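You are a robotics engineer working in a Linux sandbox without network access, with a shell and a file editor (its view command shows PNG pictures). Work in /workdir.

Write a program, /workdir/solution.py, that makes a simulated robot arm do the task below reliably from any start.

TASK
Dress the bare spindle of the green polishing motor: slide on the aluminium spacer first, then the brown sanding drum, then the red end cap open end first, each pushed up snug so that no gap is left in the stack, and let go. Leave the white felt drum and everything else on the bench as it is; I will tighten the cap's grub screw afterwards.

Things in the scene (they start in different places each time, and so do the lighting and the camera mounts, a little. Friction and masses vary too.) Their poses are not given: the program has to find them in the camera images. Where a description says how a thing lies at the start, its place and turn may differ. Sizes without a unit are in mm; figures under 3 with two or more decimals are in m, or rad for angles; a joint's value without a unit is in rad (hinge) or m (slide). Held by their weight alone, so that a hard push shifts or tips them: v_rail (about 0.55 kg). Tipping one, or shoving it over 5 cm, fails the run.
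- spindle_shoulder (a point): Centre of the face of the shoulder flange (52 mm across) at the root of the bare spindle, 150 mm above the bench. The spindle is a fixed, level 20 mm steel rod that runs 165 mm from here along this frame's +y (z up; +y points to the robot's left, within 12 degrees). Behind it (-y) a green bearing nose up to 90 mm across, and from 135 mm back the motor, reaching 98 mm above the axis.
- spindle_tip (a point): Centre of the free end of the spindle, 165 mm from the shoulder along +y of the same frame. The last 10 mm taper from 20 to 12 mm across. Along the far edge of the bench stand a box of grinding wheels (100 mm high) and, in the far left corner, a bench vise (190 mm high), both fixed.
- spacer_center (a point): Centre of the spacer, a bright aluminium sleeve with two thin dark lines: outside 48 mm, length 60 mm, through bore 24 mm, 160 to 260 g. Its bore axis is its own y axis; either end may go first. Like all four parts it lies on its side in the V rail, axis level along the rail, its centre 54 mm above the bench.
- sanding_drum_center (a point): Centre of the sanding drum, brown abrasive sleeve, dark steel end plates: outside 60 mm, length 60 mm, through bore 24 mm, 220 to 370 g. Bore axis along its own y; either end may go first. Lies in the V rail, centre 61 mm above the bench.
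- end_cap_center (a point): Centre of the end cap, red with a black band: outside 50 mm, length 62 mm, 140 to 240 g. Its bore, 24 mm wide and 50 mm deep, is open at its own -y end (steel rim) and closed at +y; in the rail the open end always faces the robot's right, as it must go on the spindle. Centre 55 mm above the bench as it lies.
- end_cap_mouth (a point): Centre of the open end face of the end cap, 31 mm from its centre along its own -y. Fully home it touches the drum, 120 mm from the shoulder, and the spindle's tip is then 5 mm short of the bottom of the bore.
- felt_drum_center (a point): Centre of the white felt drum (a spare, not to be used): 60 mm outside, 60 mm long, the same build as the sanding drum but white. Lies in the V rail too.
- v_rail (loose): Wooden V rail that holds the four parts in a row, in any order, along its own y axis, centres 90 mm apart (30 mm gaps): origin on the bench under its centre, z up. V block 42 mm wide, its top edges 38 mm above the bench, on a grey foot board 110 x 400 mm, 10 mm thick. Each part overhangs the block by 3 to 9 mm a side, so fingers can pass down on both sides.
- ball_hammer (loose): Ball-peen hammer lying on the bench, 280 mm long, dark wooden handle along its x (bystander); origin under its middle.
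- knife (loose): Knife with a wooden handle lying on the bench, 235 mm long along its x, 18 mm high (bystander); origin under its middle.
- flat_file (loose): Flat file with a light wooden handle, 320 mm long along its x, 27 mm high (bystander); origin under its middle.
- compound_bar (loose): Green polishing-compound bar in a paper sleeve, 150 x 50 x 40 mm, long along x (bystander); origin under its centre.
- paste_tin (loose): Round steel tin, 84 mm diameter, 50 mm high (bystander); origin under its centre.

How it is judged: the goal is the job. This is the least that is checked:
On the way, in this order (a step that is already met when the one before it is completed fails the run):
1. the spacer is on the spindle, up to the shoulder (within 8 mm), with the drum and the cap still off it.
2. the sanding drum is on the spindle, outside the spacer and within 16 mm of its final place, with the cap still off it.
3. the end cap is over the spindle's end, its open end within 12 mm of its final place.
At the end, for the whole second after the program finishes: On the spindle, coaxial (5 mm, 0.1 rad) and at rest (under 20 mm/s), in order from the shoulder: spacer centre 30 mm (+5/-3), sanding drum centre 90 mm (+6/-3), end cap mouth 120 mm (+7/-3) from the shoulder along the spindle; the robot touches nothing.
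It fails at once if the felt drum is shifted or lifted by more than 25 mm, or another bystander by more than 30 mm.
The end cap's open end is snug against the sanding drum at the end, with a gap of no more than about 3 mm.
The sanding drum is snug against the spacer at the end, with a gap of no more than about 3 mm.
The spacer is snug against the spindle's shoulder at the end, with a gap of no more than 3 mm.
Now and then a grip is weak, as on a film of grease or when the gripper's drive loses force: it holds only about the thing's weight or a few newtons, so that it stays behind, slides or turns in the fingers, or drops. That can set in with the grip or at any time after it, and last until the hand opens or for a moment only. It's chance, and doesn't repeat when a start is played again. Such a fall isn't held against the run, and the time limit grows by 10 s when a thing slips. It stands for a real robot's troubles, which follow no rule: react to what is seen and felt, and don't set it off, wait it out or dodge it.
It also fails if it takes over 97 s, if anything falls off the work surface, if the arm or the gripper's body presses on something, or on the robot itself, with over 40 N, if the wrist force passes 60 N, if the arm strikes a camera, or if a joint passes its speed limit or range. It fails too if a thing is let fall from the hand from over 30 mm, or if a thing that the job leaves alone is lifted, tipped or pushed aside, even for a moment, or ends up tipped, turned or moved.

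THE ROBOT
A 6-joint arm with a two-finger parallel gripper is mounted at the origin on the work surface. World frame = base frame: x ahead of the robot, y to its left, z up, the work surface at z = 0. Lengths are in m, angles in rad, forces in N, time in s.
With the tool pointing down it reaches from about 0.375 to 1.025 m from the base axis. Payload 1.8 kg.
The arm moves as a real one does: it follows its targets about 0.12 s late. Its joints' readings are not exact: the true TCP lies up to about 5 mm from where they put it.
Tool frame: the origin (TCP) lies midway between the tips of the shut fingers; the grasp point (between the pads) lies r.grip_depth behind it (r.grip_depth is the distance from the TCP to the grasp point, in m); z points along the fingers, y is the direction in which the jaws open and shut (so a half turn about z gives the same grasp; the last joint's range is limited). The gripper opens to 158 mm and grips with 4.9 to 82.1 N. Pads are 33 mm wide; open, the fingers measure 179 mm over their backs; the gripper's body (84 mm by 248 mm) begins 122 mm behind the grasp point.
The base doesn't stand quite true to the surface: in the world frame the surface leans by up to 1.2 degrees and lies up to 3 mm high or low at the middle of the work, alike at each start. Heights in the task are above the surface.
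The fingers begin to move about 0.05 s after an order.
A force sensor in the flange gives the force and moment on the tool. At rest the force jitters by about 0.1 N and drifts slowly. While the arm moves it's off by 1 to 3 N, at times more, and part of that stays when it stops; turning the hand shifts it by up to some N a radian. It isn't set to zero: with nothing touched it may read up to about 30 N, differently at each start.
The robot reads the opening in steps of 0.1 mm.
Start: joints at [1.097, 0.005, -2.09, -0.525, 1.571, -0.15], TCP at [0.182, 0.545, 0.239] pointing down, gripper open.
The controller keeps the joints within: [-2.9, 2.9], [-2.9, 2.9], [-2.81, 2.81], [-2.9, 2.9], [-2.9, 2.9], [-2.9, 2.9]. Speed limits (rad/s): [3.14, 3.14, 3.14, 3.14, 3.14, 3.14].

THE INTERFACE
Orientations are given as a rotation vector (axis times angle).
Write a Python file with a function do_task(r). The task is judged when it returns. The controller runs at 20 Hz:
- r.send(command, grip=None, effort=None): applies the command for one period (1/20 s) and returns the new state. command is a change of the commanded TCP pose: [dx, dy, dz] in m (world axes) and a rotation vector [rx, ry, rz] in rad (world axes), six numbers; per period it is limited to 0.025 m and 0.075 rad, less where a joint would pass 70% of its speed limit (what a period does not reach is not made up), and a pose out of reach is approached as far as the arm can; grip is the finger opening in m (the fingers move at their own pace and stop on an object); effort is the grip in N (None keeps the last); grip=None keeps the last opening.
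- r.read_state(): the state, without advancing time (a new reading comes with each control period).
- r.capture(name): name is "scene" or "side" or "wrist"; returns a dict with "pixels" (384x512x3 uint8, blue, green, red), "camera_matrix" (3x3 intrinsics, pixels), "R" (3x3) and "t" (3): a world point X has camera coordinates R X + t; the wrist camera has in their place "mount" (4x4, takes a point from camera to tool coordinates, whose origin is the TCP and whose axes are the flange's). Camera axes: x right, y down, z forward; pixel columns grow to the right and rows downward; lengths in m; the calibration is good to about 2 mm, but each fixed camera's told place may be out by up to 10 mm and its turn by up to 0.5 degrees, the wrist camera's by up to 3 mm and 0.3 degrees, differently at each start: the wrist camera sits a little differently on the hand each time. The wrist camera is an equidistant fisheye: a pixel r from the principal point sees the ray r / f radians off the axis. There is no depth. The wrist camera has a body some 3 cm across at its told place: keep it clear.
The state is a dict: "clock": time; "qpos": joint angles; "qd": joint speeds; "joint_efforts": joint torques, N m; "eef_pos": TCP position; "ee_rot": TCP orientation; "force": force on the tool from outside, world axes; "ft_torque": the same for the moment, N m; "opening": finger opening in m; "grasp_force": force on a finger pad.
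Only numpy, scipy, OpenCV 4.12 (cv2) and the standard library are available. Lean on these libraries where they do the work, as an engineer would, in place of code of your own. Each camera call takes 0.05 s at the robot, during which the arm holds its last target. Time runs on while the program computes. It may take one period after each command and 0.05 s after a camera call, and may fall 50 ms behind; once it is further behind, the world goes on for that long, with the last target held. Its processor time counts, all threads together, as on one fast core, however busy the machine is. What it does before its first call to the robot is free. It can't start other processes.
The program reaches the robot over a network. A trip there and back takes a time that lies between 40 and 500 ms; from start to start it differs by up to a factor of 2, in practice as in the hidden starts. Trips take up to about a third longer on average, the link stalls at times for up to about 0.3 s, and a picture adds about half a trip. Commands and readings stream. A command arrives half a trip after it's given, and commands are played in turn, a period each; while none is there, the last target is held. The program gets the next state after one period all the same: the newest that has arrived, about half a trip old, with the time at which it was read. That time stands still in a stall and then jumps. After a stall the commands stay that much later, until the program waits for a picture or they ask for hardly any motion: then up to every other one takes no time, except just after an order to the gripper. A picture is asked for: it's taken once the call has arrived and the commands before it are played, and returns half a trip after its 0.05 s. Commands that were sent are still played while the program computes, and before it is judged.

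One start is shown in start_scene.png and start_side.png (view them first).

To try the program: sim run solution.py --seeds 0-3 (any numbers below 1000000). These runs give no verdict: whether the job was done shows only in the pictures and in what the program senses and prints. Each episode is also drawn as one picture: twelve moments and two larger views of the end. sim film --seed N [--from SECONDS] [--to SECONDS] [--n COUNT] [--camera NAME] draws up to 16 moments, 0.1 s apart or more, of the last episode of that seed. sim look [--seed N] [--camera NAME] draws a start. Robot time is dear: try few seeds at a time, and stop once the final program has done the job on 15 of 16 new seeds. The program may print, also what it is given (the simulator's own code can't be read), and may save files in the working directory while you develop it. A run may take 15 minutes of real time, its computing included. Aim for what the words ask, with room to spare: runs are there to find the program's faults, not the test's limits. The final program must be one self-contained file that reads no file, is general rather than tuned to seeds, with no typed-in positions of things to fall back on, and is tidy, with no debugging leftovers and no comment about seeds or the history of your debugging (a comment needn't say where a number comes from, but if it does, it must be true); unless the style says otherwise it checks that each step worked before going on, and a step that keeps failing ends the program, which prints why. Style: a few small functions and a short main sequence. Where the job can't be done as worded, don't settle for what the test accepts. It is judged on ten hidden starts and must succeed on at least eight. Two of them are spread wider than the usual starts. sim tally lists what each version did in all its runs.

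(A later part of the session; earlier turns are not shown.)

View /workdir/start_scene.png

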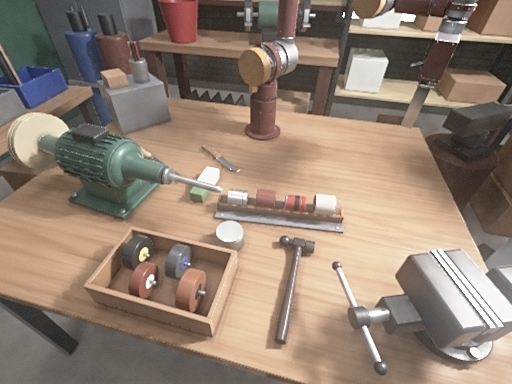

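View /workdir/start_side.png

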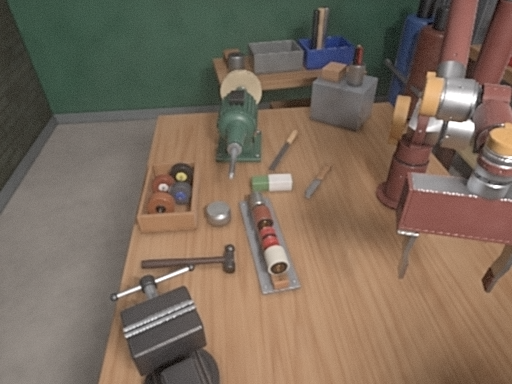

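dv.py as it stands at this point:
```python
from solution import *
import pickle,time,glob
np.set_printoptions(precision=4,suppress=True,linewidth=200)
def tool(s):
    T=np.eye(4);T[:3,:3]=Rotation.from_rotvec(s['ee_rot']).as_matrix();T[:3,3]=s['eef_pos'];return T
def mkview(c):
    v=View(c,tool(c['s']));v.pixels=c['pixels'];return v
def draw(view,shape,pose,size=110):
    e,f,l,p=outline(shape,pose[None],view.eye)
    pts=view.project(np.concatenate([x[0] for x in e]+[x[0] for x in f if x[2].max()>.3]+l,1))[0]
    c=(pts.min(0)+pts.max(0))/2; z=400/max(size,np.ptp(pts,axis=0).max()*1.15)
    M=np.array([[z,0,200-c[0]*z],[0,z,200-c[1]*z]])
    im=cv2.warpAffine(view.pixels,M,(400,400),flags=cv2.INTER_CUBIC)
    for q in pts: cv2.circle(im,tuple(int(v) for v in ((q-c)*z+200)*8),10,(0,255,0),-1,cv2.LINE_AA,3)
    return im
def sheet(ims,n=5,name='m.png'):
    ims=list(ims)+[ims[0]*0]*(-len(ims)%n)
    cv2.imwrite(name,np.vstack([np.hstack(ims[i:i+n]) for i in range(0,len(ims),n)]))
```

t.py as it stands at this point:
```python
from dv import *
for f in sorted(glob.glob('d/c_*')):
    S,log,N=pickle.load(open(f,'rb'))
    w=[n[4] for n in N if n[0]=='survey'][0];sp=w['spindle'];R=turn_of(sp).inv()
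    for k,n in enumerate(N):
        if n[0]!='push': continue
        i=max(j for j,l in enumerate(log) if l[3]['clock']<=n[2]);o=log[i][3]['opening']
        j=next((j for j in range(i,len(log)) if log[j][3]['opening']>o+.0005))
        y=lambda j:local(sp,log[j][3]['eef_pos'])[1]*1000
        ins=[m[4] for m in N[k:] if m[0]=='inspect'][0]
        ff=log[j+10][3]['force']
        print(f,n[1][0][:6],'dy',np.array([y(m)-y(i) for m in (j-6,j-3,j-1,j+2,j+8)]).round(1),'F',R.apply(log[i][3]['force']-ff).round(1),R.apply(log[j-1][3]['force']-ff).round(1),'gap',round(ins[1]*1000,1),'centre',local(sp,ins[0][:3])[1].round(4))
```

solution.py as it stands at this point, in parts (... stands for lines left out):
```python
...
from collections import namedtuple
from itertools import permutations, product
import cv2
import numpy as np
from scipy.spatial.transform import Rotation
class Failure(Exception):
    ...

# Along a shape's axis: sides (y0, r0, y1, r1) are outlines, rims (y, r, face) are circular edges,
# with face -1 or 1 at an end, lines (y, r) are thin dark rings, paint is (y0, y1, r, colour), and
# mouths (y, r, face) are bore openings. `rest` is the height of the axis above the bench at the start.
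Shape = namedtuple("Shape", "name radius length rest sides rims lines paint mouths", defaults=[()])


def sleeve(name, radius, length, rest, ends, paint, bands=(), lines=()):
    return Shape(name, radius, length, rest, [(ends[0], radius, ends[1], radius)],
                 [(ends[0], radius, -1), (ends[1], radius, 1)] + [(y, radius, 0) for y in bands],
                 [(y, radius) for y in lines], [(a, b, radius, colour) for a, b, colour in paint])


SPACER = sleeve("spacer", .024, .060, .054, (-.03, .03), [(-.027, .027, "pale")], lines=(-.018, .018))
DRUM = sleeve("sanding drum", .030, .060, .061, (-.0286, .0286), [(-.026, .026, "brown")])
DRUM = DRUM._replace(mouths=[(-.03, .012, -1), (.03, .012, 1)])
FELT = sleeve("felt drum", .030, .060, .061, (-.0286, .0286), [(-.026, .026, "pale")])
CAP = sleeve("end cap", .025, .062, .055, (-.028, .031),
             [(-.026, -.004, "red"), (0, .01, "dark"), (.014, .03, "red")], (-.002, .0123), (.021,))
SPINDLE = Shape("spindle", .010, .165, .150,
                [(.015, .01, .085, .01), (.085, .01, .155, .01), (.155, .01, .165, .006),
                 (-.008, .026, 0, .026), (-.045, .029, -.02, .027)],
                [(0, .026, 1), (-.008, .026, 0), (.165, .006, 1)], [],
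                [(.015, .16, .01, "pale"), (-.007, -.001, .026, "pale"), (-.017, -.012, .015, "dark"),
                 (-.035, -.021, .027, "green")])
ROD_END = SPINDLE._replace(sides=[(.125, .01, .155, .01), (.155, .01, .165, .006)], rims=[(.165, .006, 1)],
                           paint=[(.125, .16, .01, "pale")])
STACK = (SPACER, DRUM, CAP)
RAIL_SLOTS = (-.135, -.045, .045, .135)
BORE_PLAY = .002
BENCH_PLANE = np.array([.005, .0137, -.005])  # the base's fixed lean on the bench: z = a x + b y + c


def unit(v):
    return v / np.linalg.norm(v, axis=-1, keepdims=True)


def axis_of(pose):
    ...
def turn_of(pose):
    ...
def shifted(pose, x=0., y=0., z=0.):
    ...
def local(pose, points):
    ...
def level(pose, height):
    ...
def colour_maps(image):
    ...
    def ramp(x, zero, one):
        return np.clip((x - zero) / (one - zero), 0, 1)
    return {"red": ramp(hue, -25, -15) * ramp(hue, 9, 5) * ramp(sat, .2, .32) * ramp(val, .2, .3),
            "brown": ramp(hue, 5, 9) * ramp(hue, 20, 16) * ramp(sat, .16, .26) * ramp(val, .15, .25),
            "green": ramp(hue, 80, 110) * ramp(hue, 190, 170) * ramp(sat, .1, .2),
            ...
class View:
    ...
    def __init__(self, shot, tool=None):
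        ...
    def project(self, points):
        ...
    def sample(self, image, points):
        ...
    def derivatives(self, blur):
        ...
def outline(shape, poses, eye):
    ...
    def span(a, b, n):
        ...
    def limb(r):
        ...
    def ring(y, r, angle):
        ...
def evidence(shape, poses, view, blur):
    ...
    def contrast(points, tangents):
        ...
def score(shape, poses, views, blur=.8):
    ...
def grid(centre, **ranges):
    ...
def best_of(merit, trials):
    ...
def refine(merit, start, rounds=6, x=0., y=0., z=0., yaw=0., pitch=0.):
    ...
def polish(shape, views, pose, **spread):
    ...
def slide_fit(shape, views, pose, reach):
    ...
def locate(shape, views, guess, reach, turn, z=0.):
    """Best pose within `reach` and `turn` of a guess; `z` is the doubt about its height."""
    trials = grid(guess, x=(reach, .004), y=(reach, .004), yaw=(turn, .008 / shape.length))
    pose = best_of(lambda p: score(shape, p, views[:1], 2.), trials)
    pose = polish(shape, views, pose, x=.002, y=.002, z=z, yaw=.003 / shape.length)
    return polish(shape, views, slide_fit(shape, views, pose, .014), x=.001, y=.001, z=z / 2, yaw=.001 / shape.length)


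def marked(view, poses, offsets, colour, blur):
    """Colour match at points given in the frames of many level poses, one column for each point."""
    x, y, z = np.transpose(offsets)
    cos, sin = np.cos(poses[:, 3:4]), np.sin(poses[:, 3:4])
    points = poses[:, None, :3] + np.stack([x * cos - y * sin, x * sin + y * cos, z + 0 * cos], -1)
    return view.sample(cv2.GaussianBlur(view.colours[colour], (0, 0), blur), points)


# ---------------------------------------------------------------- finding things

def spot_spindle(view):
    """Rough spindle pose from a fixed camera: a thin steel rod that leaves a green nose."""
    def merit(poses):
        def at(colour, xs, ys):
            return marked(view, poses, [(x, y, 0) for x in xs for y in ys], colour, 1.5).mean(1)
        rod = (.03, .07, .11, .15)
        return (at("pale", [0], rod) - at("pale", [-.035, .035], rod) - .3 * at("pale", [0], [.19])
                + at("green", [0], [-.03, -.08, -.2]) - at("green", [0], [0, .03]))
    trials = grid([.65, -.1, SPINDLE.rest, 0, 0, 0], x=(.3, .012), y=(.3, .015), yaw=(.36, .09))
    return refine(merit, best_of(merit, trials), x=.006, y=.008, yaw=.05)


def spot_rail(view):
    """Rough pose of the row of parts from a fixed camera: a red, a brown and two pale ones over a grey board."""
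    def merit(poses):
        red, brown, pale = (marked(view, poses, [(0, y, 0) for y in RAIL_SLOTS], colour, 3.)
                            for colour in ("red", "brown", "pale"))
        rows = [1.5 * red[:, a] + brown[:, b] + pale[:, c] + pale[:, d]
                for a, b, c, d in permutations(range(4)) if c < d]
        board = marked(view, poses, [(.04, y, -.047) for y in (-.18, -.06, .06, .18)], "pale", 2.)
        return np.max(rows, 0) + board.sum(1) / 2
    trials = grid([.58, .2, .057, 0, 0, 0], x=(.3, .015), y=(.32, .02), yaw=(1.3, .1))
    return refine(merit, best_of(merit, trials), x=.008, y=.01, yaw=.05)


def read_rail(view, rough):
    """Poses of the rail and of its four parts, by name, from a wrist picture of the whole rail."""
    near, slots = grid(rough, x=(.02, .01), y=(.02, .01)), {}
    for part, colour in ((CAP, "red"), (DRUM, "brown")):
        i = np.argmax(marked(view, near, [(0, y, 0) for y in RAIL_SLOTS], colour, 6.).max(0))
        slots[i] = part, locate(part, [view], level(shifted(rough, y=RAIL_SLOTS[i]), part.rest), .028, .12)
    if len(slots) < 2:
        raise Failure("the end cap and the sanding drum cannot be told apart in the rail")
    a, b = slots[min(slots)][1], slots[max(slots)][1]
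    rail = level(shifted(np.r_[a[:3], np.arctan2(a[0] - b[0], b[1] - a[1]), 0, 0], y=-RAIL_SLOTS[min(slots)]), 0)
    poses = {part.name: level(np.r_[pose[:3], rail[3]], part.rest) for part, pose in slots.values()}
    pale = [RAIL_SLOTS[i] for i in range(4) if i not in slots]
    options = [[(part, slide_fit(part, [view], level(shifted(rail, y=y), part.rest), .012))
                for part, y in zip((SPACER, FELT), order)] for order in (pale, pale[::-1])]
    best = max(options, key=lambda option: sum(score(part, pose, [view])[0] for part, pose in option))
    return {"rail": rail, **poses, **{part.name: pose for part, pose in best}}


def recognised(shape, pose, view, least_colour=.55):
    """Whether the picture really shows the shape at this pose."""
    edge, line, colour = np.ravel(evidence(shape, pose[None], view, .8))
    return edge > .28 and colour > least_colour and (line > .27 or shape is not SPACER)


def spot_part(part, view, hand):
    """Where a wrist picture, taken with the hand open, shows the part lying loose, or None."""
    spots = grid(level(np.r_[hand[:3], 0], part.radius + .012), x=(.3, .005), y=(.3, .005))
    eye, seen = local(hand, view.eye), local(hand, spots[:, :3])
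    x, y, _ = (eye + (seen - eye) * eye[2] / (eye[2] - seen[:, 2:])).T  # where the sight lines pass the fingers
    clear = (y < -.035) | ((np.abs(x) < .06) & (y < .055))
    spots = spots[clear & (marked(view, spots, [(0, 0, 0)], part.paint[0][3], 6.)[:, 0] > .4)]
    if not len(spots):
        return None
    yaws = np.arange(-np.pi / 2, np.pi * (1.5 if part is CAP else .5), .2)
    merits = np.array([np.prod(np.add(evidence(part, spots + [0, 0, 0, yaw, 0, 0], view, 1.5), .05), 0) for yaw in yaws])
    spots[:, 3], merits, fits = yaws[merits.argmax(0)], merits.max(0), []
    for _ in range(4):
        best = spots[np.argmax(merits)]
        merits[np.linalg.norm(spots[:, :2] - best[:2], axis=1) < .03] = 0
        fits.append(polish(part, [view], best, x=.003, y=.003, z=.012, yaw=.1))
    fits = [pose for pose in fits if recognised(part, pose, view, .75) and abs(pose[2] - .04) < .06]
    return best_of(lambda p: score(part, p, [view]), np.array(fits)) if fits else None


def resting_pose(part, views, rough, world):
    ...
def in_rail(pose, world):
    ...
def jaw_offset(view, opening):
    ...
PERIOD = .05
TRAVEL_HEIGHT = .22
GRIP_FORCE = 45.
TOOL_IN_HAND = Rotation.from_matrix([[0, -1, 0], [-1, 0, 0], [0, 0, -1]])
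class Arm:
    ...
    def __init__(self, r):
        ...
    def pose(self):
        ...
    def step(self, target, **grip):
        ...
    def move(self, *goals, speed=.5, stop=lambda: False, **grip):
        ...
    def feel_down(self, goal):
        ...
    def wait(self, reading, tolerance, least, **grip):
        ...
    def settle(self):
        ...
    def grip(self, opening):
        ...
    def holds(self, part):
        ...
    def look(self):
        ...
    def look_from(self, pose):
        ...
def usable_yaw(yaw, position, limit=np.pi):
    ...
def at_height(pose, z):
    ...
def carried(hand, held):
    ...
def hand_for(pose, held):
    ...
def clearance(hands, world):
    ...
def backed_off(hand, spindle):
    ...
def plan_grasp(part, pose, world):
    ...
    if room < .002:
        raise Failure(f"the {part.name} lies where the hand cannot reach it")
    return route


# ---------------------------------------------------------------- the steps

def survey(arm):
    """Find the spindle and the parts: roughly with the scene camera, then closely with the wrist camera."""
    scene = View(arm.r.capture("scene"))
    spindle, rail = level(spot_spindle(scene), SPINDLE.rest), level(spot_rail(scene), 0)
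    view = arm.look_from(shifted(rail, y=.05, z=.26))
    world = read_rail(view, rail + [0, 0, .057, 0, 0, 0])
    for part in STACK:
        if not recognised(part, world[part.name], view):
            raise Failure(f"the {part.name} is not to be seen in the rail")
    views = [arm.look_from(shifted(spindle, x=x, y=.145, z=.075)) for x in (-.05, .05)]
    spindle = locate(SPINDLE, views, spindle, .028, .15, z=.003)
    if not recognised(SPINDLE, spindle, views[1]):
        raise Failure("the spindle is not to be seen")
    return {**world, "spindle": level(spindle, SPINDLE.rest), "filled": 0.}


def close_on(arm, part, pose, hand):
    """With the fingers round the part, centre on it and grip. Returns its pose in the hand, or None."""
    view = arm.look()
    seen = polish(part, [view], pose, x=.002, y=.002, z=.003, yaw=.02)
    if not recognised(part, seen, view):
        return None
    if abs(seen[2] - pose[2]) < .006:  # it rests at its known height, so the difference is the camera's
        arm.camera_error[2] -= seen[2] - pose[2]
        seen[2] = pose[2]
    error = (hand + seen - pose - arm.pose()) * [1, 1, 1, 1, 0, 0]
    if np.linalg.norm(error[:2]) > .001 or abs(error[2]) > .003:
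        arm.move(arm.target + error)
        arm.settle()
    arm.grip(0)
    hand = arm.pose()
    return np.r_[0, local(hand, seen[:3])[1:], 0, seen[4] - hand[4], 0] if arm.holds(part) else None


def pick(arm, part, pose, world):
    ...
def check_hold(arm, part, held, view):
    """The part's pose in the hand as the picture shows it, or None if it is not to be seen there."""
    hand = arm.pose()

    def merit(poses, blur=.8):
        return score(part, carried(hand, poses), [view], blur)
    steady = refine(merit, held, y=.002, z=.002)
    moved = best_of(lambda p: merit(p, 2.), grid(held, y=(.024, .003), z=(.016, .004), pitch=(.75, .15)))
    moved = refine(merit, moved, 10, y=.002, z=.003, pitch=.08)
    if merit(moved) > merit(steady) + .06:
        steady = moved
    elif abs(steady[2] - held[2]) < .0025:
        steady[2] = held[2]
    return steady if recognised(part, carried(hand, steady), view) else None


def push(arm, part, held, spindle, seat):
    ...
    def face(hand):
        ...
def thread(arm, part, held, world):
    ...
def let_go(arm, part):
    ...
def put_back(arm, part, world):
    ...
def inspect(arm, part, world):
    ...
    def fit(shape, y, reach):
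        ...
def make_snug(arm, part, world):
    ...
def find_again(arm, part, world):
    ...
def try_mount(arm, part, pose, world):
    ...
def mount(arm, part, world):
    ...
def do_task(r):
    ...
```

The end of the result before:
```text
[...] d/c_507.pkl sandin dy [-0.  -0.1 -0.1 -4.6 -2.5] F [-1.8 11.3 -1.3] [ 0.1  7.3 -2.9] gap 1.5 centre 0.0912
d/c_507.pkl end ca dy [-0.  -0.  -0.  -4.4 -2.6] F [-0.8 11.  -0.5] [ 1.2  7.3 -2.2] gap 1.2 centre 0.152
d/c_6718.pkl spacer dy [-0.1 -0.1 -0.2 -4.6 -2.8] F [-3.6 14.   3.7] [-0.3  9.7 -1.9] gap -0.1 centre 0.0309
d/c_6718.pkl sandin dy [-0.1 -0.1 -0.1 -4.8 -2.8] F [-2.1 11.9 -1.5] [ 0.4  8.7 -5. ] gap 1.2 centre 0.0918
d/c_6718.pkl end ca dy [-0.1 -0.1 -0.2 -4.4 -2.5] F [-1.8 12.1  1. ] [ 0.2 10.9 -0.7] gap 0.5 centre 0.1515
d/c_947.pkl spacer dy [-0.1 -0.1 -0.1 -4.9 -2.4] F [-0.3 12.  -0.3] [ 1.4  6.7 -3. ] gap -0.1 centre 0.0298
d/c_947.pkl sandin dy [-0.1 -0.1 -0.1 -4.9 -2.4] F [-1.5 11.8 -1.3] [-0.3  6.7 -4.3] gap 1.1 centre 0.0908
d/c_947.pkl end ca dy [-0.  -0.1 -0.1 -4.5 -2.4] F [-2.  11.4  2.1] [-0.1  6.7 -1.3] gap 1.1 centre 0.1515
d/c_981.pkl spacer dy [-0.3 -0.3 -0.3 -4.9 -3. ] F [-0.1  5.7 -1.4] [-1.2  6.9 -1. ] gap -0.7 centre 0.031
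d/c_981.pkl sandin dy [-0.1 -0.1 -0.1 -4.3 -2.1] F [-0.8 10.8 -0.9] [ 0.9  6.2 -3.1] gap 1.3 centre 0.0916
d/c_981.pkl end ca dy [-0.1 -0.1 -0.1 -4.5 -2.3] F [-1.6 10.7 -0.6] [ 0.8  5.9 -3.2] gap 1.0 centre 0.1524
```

```bash
cd /workdir; python3 - <<'E'
s=open('solution.py').read()
def rep(a,b,c=1):
    global s
    assert s.count(a)>=1,a
    s=s.replace(a,b)
def between(a,b,new):
    global s
    i=s.index(a);j=s.index(b,i);s=s[:i]+new+s[j:]
between("    steady = refine(merit, held","\n\ndef push",'''    steady = refine(merit, held, y=.002)
    sunk = refine(merit, steady, y=.002, z=.003)
    turned = best_of(lambda p: merit(p, 2.), grid(held, y=(.024, .003), z=(.016, .004), pitch=(.75, .15)))
    turned = refine(merit, turned, 10, y=.002, z=.003, pitch=.08)
    if merit(turned) > merit(sunk) + .09:  # depth and pitch are hard to see, so they change only on clear evidence
        held = turned
    else:
        held = sunk if abs(steady[1] - held[1]) > .0014 else steady
    return held if recognised(part, carried(hand, held), view) else None
''')
between("def sleeve","SPINDLE = Shape",'''def sleeve(name, radius, length, rest, paint, ends, bands=(), lines=(), mouths=()):
    return Shape(name, radius, length, rest, [(ends[0], radius, ends[1], radius)],
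                 [(ends[0], radius, -1), (ends[1], radius, 1)] + [(y, radius, 0) for y in bands],
                 [(y, radius) for y in lines], [(a, b, radius, colour) for a, b, colour in paint],
                 [(y, .012, np.sign(y)) for y in mouths])


SPACER = sleeve("spacer", .024, .060, .054, [(-.027, .027, "pale")], (-.03, .03), lines=(-.018, .018))
DRUM = sleeve("sanding drum", .030, .060, .061, [(-.026, .026, "brown")], (-.0286, .0286), mouths=(-.03, .03))
FELT = sleeve("felt drum", .030, .060, .061, [(-.026, .026, "pale")], (-.0286, .0286), mouths=(-.03, .03))
CAP = sleeve("end cap", .025, .062, .055, [(-.026, -.004, "red"), (0, .01, "dark"), (.014, .03, "red")],
             (-.0305, .031), bands=(-.028, -.002, .0123), lines=(.021,))
''')
open('solution.py','w').write(s)
E
OMP_NUM_THREADS=1 python3 thold.py | grep cap
mkdir -p lk; for s in $(seq 100 189); do f=$(sim look --seed $s | sed 's/picture: //'); mv $f lk/$s.png; done
cat > t.py <<'E'
from dv import *
from multiprocessing import Pool
c0=[c for c in pickle.load(open('d/c_947.pkl','rb'))[0] if c['name']=='scene'][0]
def job(s):
    c=dict(c0);c['pixels']=im=cv2.imread(f'lk/{s}.png');v=View(c);sp=spot_spindle(v);ra=spot_rail(v);im=im.copy()
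    for p,ys,col in((sp,(0,.165),(255,0,0)),(ra,RAIL_SLOTS,(0,255,0))):
        for y in ys: cv2.circle(im,tuple(int(x) for x in v.project(shifted(p,y=y)[:3])),3,col,-1)
    im=im[110:290,110:440].copy();cv2.putText(im,str(s),(2,14),0,.5,(0,0,0),2);return im
if __name__=='__main__':
    ims=Pool(4).map(job,range(100,190));sheet(ims[:48],6);sheet(ims[48:],6,'m2.png')
E
OMP_NUM_THREADS=1 python3 t.py
```

View /workdir/m.png

View /workdir/m2.png

```text
end cap      1 b_1513    1.82  -0.54   1.43   0.41  -2.11   0.01   0.58  -1.93   0.03   0.02   0.56   0.57   0.91
end cap      1 c_1243    3.27   0.74   1.48   0.95  -0.43  -0.00   5.93  -7.44   0.12   0.04   0.59   0.56   0.95
end cap      1 c_2089    3.24   0.34   1.47   0.79  -0.93   0.00   0.53  -0.26   0.01   0.00   0.61   0.55   0.91
end cap      1 c_2926    1.12   0.27   1.48   0.27  -0.01  -0.00   0.61  -0.41   0.02   0.01   0.59   0.58   0.93
end cap      1 c_3339    2.49   0.06   1.28   0.03   0.00  -0.00   1.77  -2.39   0.05   0.02   0.47   0.53   0.83
end cap      1 c_507     2.31   0.13   1.33   0.11   0.08  -0.00   4.73  -6.16   0.13   0.02   0.51   0.51   0.92
end cap      1 c_6718    1.57   0.12   1.49  -0.29   0.83   0.00   0.13   0.44   0.02   0.01   0.63   0.55   0.92
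end cap      1 c_947     2.90   0.25   1.43  -0.12   0.81   0.00   3.67  -4.77   0.10   0.02   0.58   0.53   0.92
end cap      1 c_981     3.04   1.12   1.34   0.48   1.30   0.00   6.63  -8.29   0.11   0.02   0.51   0.55   0.84
end cap      2 b_1513    1.82  -0.52   1.40   0.98  -2.78   0.01   6.11 -10.75   0.10   0.05   0.52   0.57   0.91
end cap      2 c_1243    3.27   1.98   1.47   2.55  -1.24   0.00   6.54  -6.07   0.13   0.05   0.60   0.55   0.93
end cap      2 c_2089    3.24   0.41   1.43  -0.23   1.35   0.00   7.02 -10.25   0.11   0.05   0.56   0.58   0.86
end cap      2 c_2926    1.12   0.52   1.45  -0.56   2.08   0.00   4.97  -6.72   0.10   0.05   0.56   0.59   0.90
end cap      2 c_3339    2.49   0.30   1.30   1.58  -2.54   0.01   6.11  -9.55   0.10   0.05   0.49   0.53   0.81
end cap      2 c_507     2.31   0.40   1.35   0.66  -0.56   0.00   5.21  -7.20   0.11   0.06   0.53   0.55   0.83
end cap      2 c_6718    1.57  -1.12   1.43  -0.65  -1.02   0.00   6.06 -11.99   0.10   0.05   0.57   0.56   0.91
end cap      2 c_947     2.90   0.45   1.42   1.07  -1.26   0.00   4.98  -6.75   0.10   0.08   0.55   0.55   0.91
end cap      2 c_981     3.04   1.44   1.32   1.47  -0.07  -0.00   6.06  -6.93   0.10   0.04   0.51   0.52   0.84
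```

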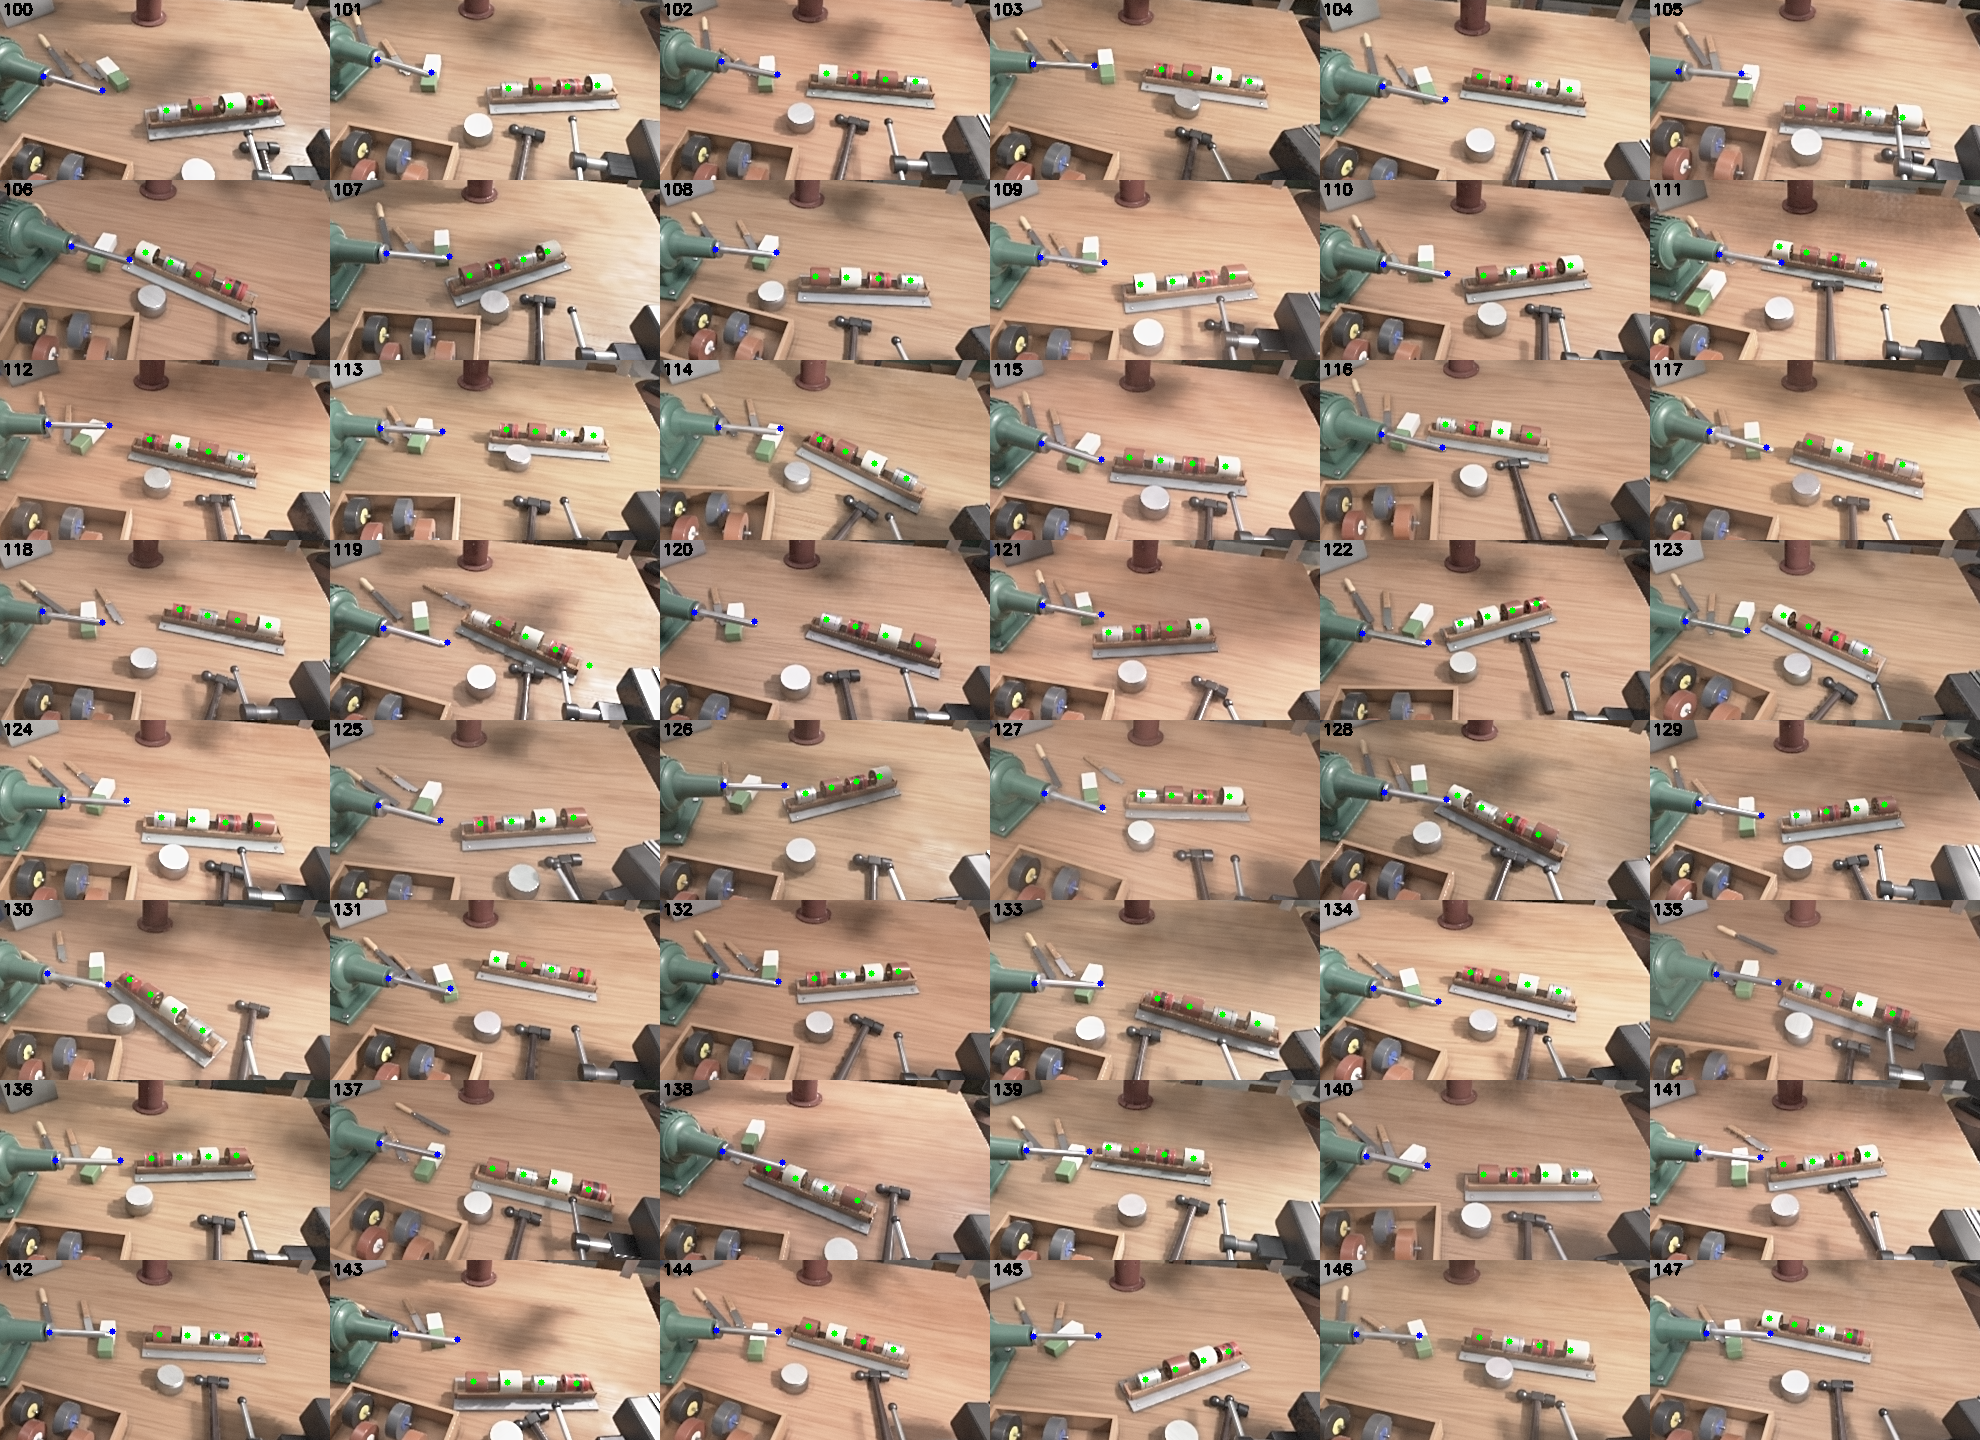

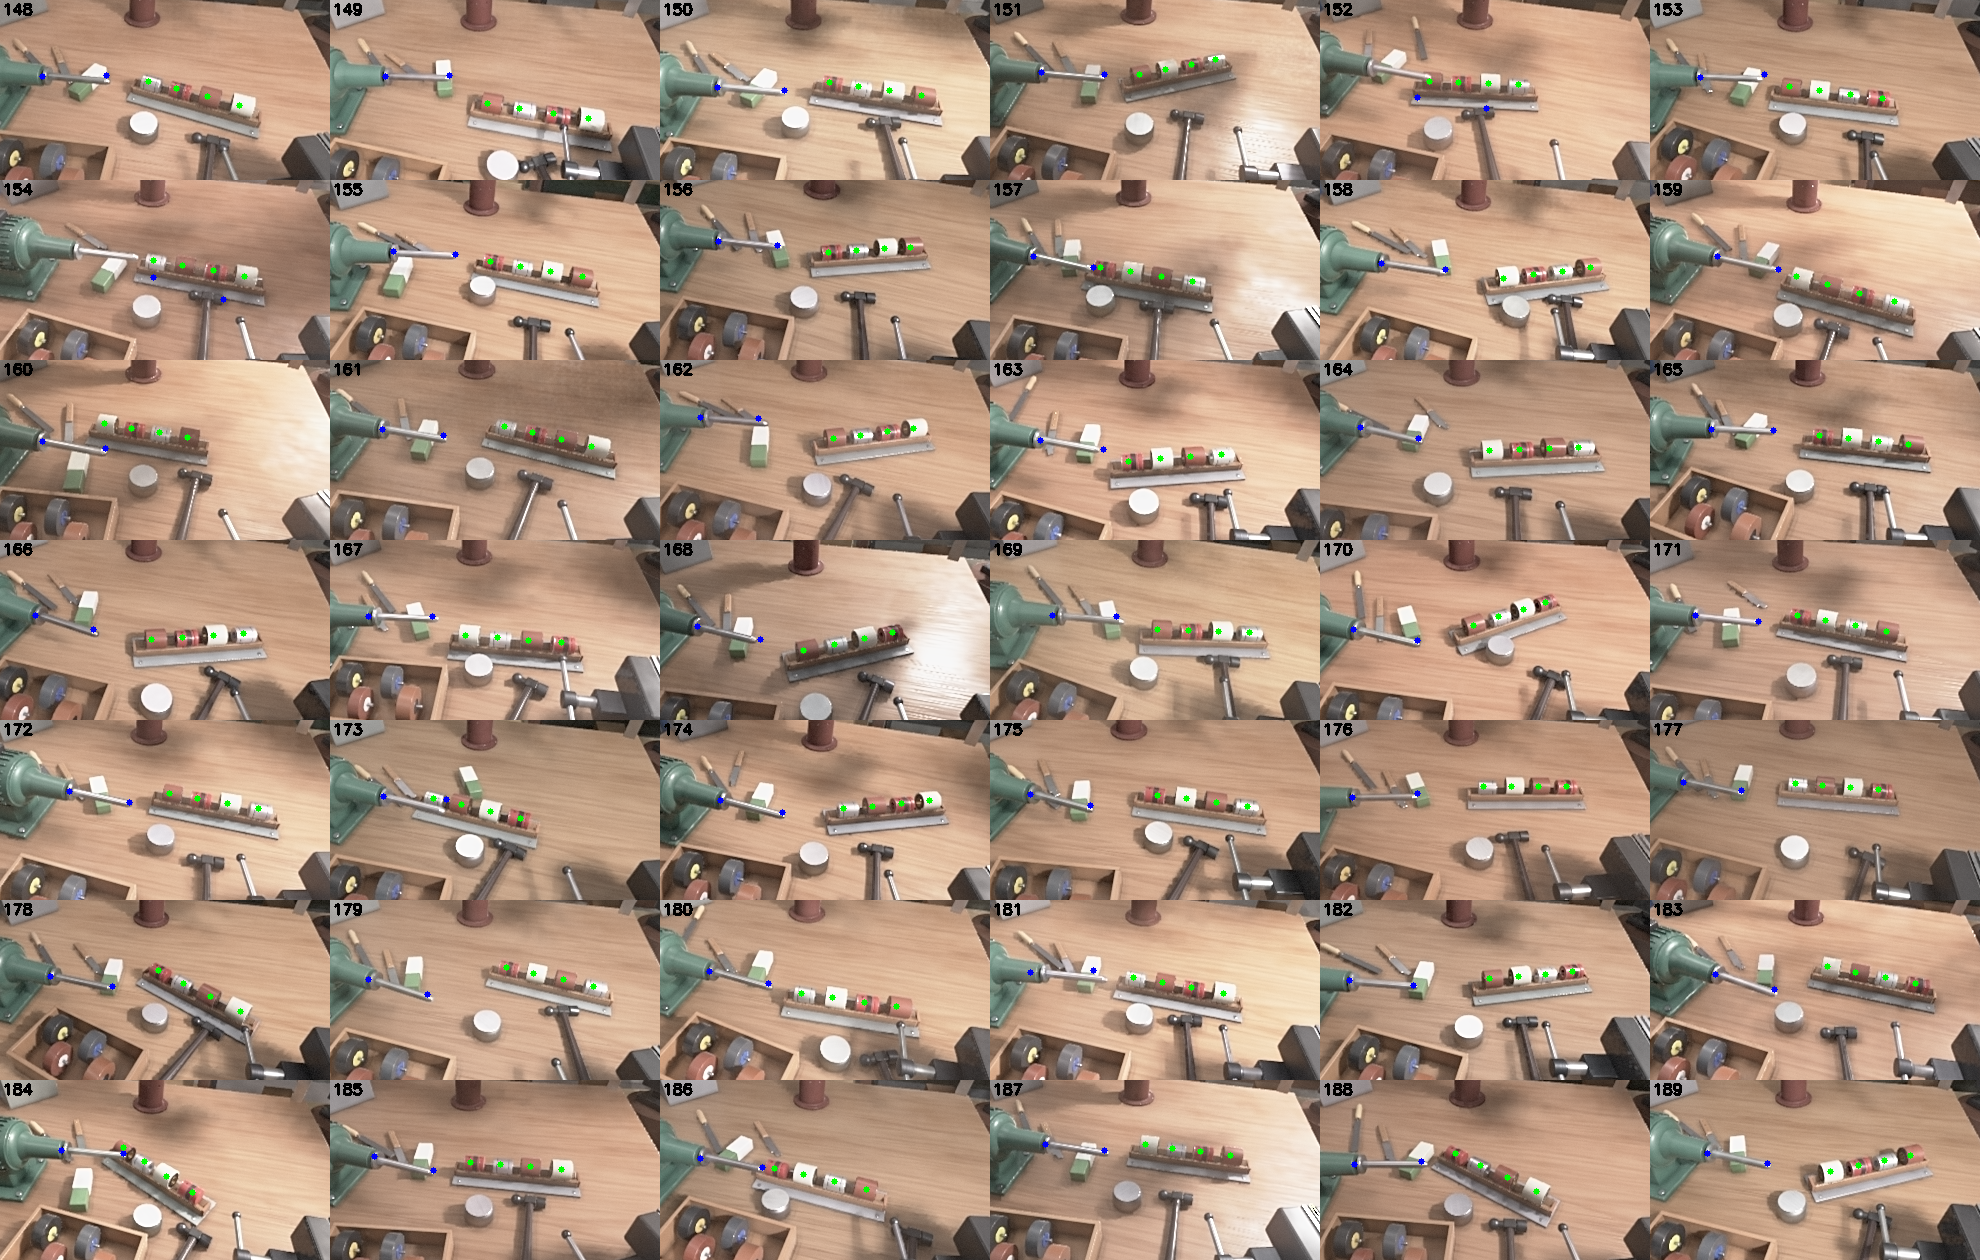

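```bash
cd /workdir; cp t.py tcoarse.py; python3 - <<'E'
s=open('solution.py').read()
def rep(a,b,c=1):
    global s
    assert s.count(a)>=1,a
    s=s.replace(a,b)
def between(a,b,new):
    global s
    i=s.index(a);j=s.index(b,i);s=s[:i]+new+s[j:]
rep('"green": ramp(hue, 80, 110) * ramp(hue, 190, 170) * ramp(sat, .1, .2)','"green": ramp(hue, 80, 110) * ramp(hue, 215, 195) * ramp(sat, .05, .13)')
rep('''FELT = sleeve("felt drum", .030, .060, .061, [(-.026, .026, "pale")], (-.0286, .0286), mouths=(-.03, .03))
''','')
between("def marked","def recognised",'''def marked(view, poses, offsets, colour, blur):
    """Colour match, blurred over `blur` m, at points in the frames of many level poses; a column for each point."""
    x, y, z = np.transpose(offsets)
    cos, sin = np.cos(poses[:, 3:4]), np.sin(poses[:, 3:4])
    points = poses[:, None, :3] + np.stack([x * cos - y * sin, x * sin + y * cos, z + 0 * cos], -1)
    pixels = blur * view.K[0, 0] / np.linalg.norm(poses[:, :3].mean(0) - view.eye)
    return view.sample(cv2.GaussianBlur(view.colours[colour], (0, 0), pixels), points)


# ---------------------------------------------------------------- finding things

def spindle_merit(view, poses):
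    """Rough match for the spindle: a thin steel rod that leaves a narrow green nose."""
    def at(colour, xs, ys):
        return marked(view, poses, [(x, y, 0) for x in xs for y in ys], colour, .004).mean(1)
    rod = (.03, .07, .11, .15)
    return (at("pale", [0], rod) - at("pale", [-.035, .035], rod) - .3 * at("pale", [0], [.19])
            + 1.5 * at("green", [-.015, .015], [-.03, -.06, -.1]) - at("green", [0], [0, .02, .05])
            - .5 * at("green", [-.055, .055], [-.03]))


def rail_merit(view, poses):
    """Rough match for the rail: a red, a brown and two pale parts in a row over a grey board."""
    red, brown, pale = (marked(view, poses, [(0, y, .057) for y in RAIL_SLOTS], colour, .008)
                        for colour in ("red", "brown", "pale"))
    rows = [1.5 * red[:, a] + brown[:, b] + pale[:, c] + pale[:, d] for a, b, c, d in permutations(range(4)) if c < d]
    board = marked(view, poses, [(.043, y, .01) for y in (-.18, -.06, .06, .18)], "pale", .005)
    return np.max(rows, 0) + board.sum(1) / 2


def spot(merit, view, centre, height, reach, turn):
    """Rough level pose that suits `merit` best, within `reach` and `turn` of a centre."""
    trials = grid(level(centre, height), x=(reach, .012), y=(reach, .016), yaw=(turn, .09))
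    best = best_of(lambda p: merit(view, p), trials)
    return level(refine(lambda p: merit(view, p), best, x=.006, y=.008, yaw=.05), height)


def read_rail(view, rough):
    """Poses of the rail and of the three wanted parts, by name, from a wrist picture of the whole rail."""
    poses = {}
    for part, colour in ((CAP, "red"), (DRUM, "brown")):
        match = marked(view, rough[None], [(0, y, part.rest) for y in RAIL_SLOTS], colour, .01)
        poses[part.name] = locate(part, [view], level(shifted(rough, y=RAIL_SLOTS[match.argmax()]), part.rest), .02, .12)
    a, b = sorted(poses.values(), key=lambda pose: local(rough, pose[:3])[1])
    line = np.r_[a[:3], np.arctan2(a[0] - b[0], b[1] - a[1]), 0, 0]
    rail = level(shifted(line, y=local(line, rough[:3])[1]), 0)
    poses[SPACER.name] = slide_fit(SPACER, [view], level(rail, SPACER.rest), .24)
    return {"rail": rail, **{part.name: level(np.r_[poses[part.name][:3], rail[3]], part.rest) for part in STACK}}


''')
rep('part.paint[0][3], 6.)','part.paint[0][3], .01)')
between("def survey","def close_on",'''def home_in(arm, merit, scene, height, turn, vantage):
    """Spot a thing with the scene camera, then centre the wrist camera on it. Returns its rough pose and that view."""
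    pose = spot(merit, scene, WORK_AREA, height, WORK_AREA_REACH, turn)
    for _ in range(3):
        view = arm.look_from(shifted(pose, *vantage))
        earlier, pose = pose, spot(merit, view, pose, height, .11, .27)
        if np.linalg.norm(pose[:2] - earlier[:2]) < .035:
            break
    return pose, view


def survey(arm):
    """Find the rail, the parts and the spindle. `filled` is the length of spindle already dressed."""
    scene = View(arm.r.capture("scene"))
    rail, view = home_in(arm, rail_merit, scene, 0, 1.3, (0, .05, .26))
    world = read_rail(view, rail)
    for part in STACK:
        if not recognised(part, world[part.name], view):
            raise Failure(f"the {part.name} is not to be seen in the rail")
    spindle, view = home_in(arm, spindle_merit, scene, SPINDLE.rest, .36, (-.05, .13, .1))
    views = [arm.look_from(shifted(spindle, .05, .145, .075)), view]
    spindle = locate(SPINDLE, views, spindle, .02, .15, z=.003)
    if not recognised(SPINDLE, spindle, views[0]):
        raise Failure("the spindle is not to be seen")
    return {**world, "spindle": level(spindle, SPINDLE.rest), "filled": 0.}


''')
rep("BORE_PLAY = .002\n","BORE_PLAY = .002\nWORK_AREA, WORK_AREA_REACH = np.array([.65, .05, 0, 0, 0, 0]), .4  # the square of bench that is searched\n")
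open('solution.py','w').write(s)
t=open('tcoarse.py').read().replace("sp=spot_spindle(v);ra=spot_rail(v)","sp=spot(spindle_merit,v,WORK_AREA,.15,.4,.36);ra=spot(rail_merit,v,WORK_AREA,0,.4,1.3)+[0,0,.057,0,0,0]")
open('tcoarse.py','w').write(t)
E
time OMP_NUM_THREADS=1 python3 tcoarse.py; python3 -c "
import cv2,numpy as np
cv2.imwrite('m.png',cv2.resize(np.vstack([cv2.imread('m.png'),cv2.imread('m2.png')]),None,fx=.72,fy=.72,interpolation=cv2.INTER_AREA))"
cat > t.py <<'E'
from dv import *
S=pickle.load(open('d/drop_2385.pkl','rb'))[0]
ims=[cv2.resize(c['pixels'],None,fx=2,fy=2) for c in S[-3:]]
from scipy.optimize import least_squares
V=[mkview(c) for c in S[-3:-1]]
for uv in ([(175,205),(345,243)],[(67,230),(364,330)],[(106,222),(355,283)]):
    r=least_squares(lambda X:np.concatenate([v.project(X)-u for v,u in zip(V,uv)]).astype(float),[.7,.35,.1],diff_step=1e-2);print(r.x,r.fun)
for f in sorted(glob.glob('d/c_*')+glob.glob('d/a_*')):
    S,log,N=pickle.load(open(f,'rb'));w=[n[4] for n in N if n[0]=='survey'][0]
    V=[mkview(c) for c in S[:5]]
    t=time.time();ra0=spot(rail_merit,V[1],WORK_AREA,0,.4,1.3);t=time.time()-t;ra=spot(rail_merit,V[2],ra0,0,.11,.27);R=read_rail(V[2],ra)
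    sp0=spot(spindle_merit,V[1],WORK_AREA,.15,.4,.36);sp=spot(spindle_merit,V[3],sp0,.15,.11,.27)
    s2=locate(SPINDLE,V[4:2:-1],sp,.02,.15,z=.003);sc=score(SPINDLE,np.array([shifted(s2,y=y/1000) for y in range(-14,15)]),V[3:5])
    print(f,round(t,1),(ra-w['rail'])[[0,1,3]],[round(np.abs(R[p.name]-w[p.name]).max(),4) for p in STACK],(sp-w['spindle'])[[0,1,3]],(s2-w['spindle'])[:4],'margin',round(sc[14]-max(sc[:10].max(),sc[19:].max()),3))
E
OMP_NUM_THREADS=1 python3 t.py | sed 's/np.float64//g'
```

View /workdir/m.png

```text
[0.6758 0.3587 0.0934] [ 0.0386 -0.6695  1.0136  0.0026]
[0.8716 0.3906 0.101 ] [ 0.6155 -6.8853  6.831  -0.5581]
[0.7863 0.3769 0.1099] [ 0.3037 -4.166   5.099  -0.2756]
d/a_3587.pkl 0.5 [-0.0227 -0.0047  0.1199] [(0.0007), (0.001), (0.0012)] [ 0.0043 -0.0036  0.0615] [0.001  0.0001 0.0013 0.0019] margin 0.097
d/a_6991.pkl 0.2 [ 0.0009 -0.0071  0.0412] [(0.0086), (0.0086), (0.0086)] [0.0066 0.0321 0.0518] [0.003  0.     0.0038 0.0014] margin 0.076
d/c_1243.pkl 0.2 [-0.0029  0.0182 -0.0106] [(0.0005), (0.0005), (0.0005)] [ 0.0022  0.0066 -0.0038] [-0.0001  0.      0.0045 -0.0012] margin 0.087
d/c_2089.pkl 0.3 [-0.0012 -0.0056  0.0242] [(0.0018), (0.0018), (0.0018)] [ 0.0028 -0.0096 -0.0169] [ 0.0017  0.0004  0.0026 -0.003 ] margin 0.05
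d/c_2926.pkl 0.3 [ 0.0036 -0.0056 -0.0009] [(0.0007), (0.0007), (0.0007)] [ 0.     -0.0056 -0.0022] [-0.0001  0.      0.005  -0.0011] margin 0.08
d/c_3339.pkl 0.3 [-0.0004 -0.0096 -0.0022] [(0.0002), (0.0002), (0.0002)] [ 0.0048 -0.005   0.0567] [0.     0.     0.0038 0.0001] margin 0.084
d/c_507.pkl 0.3 [-0.0057  0.016   0.005 ] [(0.0029), (0.003), (0.003)] [ 0.0033 -0.002  -0.0592] [ 0.0031  0.0009  0.0042 -0.0022] margin 0.036
d/c_6718.pkl 0.3 [-0.0022 -0.0072  0.0221] [(0.0007), (0.0008), (0.0007)] [ 0.0011 -0.0051 -0.0053] [ 0.0008  0.0001  0.0043 -0.0001] margin 0.071
d/c_947.pkl 0.3 [-0.0063  0.0182  0.0024] [(0.0006), (0.0007), (0.0005)] [ 0.0022 -0.0044 -0.004 ] [ 0.0004  0.      0.0053 -0.0018] margin 0.1
d/c_981.pkl 0.3 [-0.0043 -0.0086  0.0107] [(0.0007), (0.0008), (0.0008)] [ 0.0008 -0.0047 -0.0277] [ 0.0007  0.0003  0.005  -0.0013] margin 0.039

real	0m17.070s
user	0m51.834s
sys	0m9.308s
```

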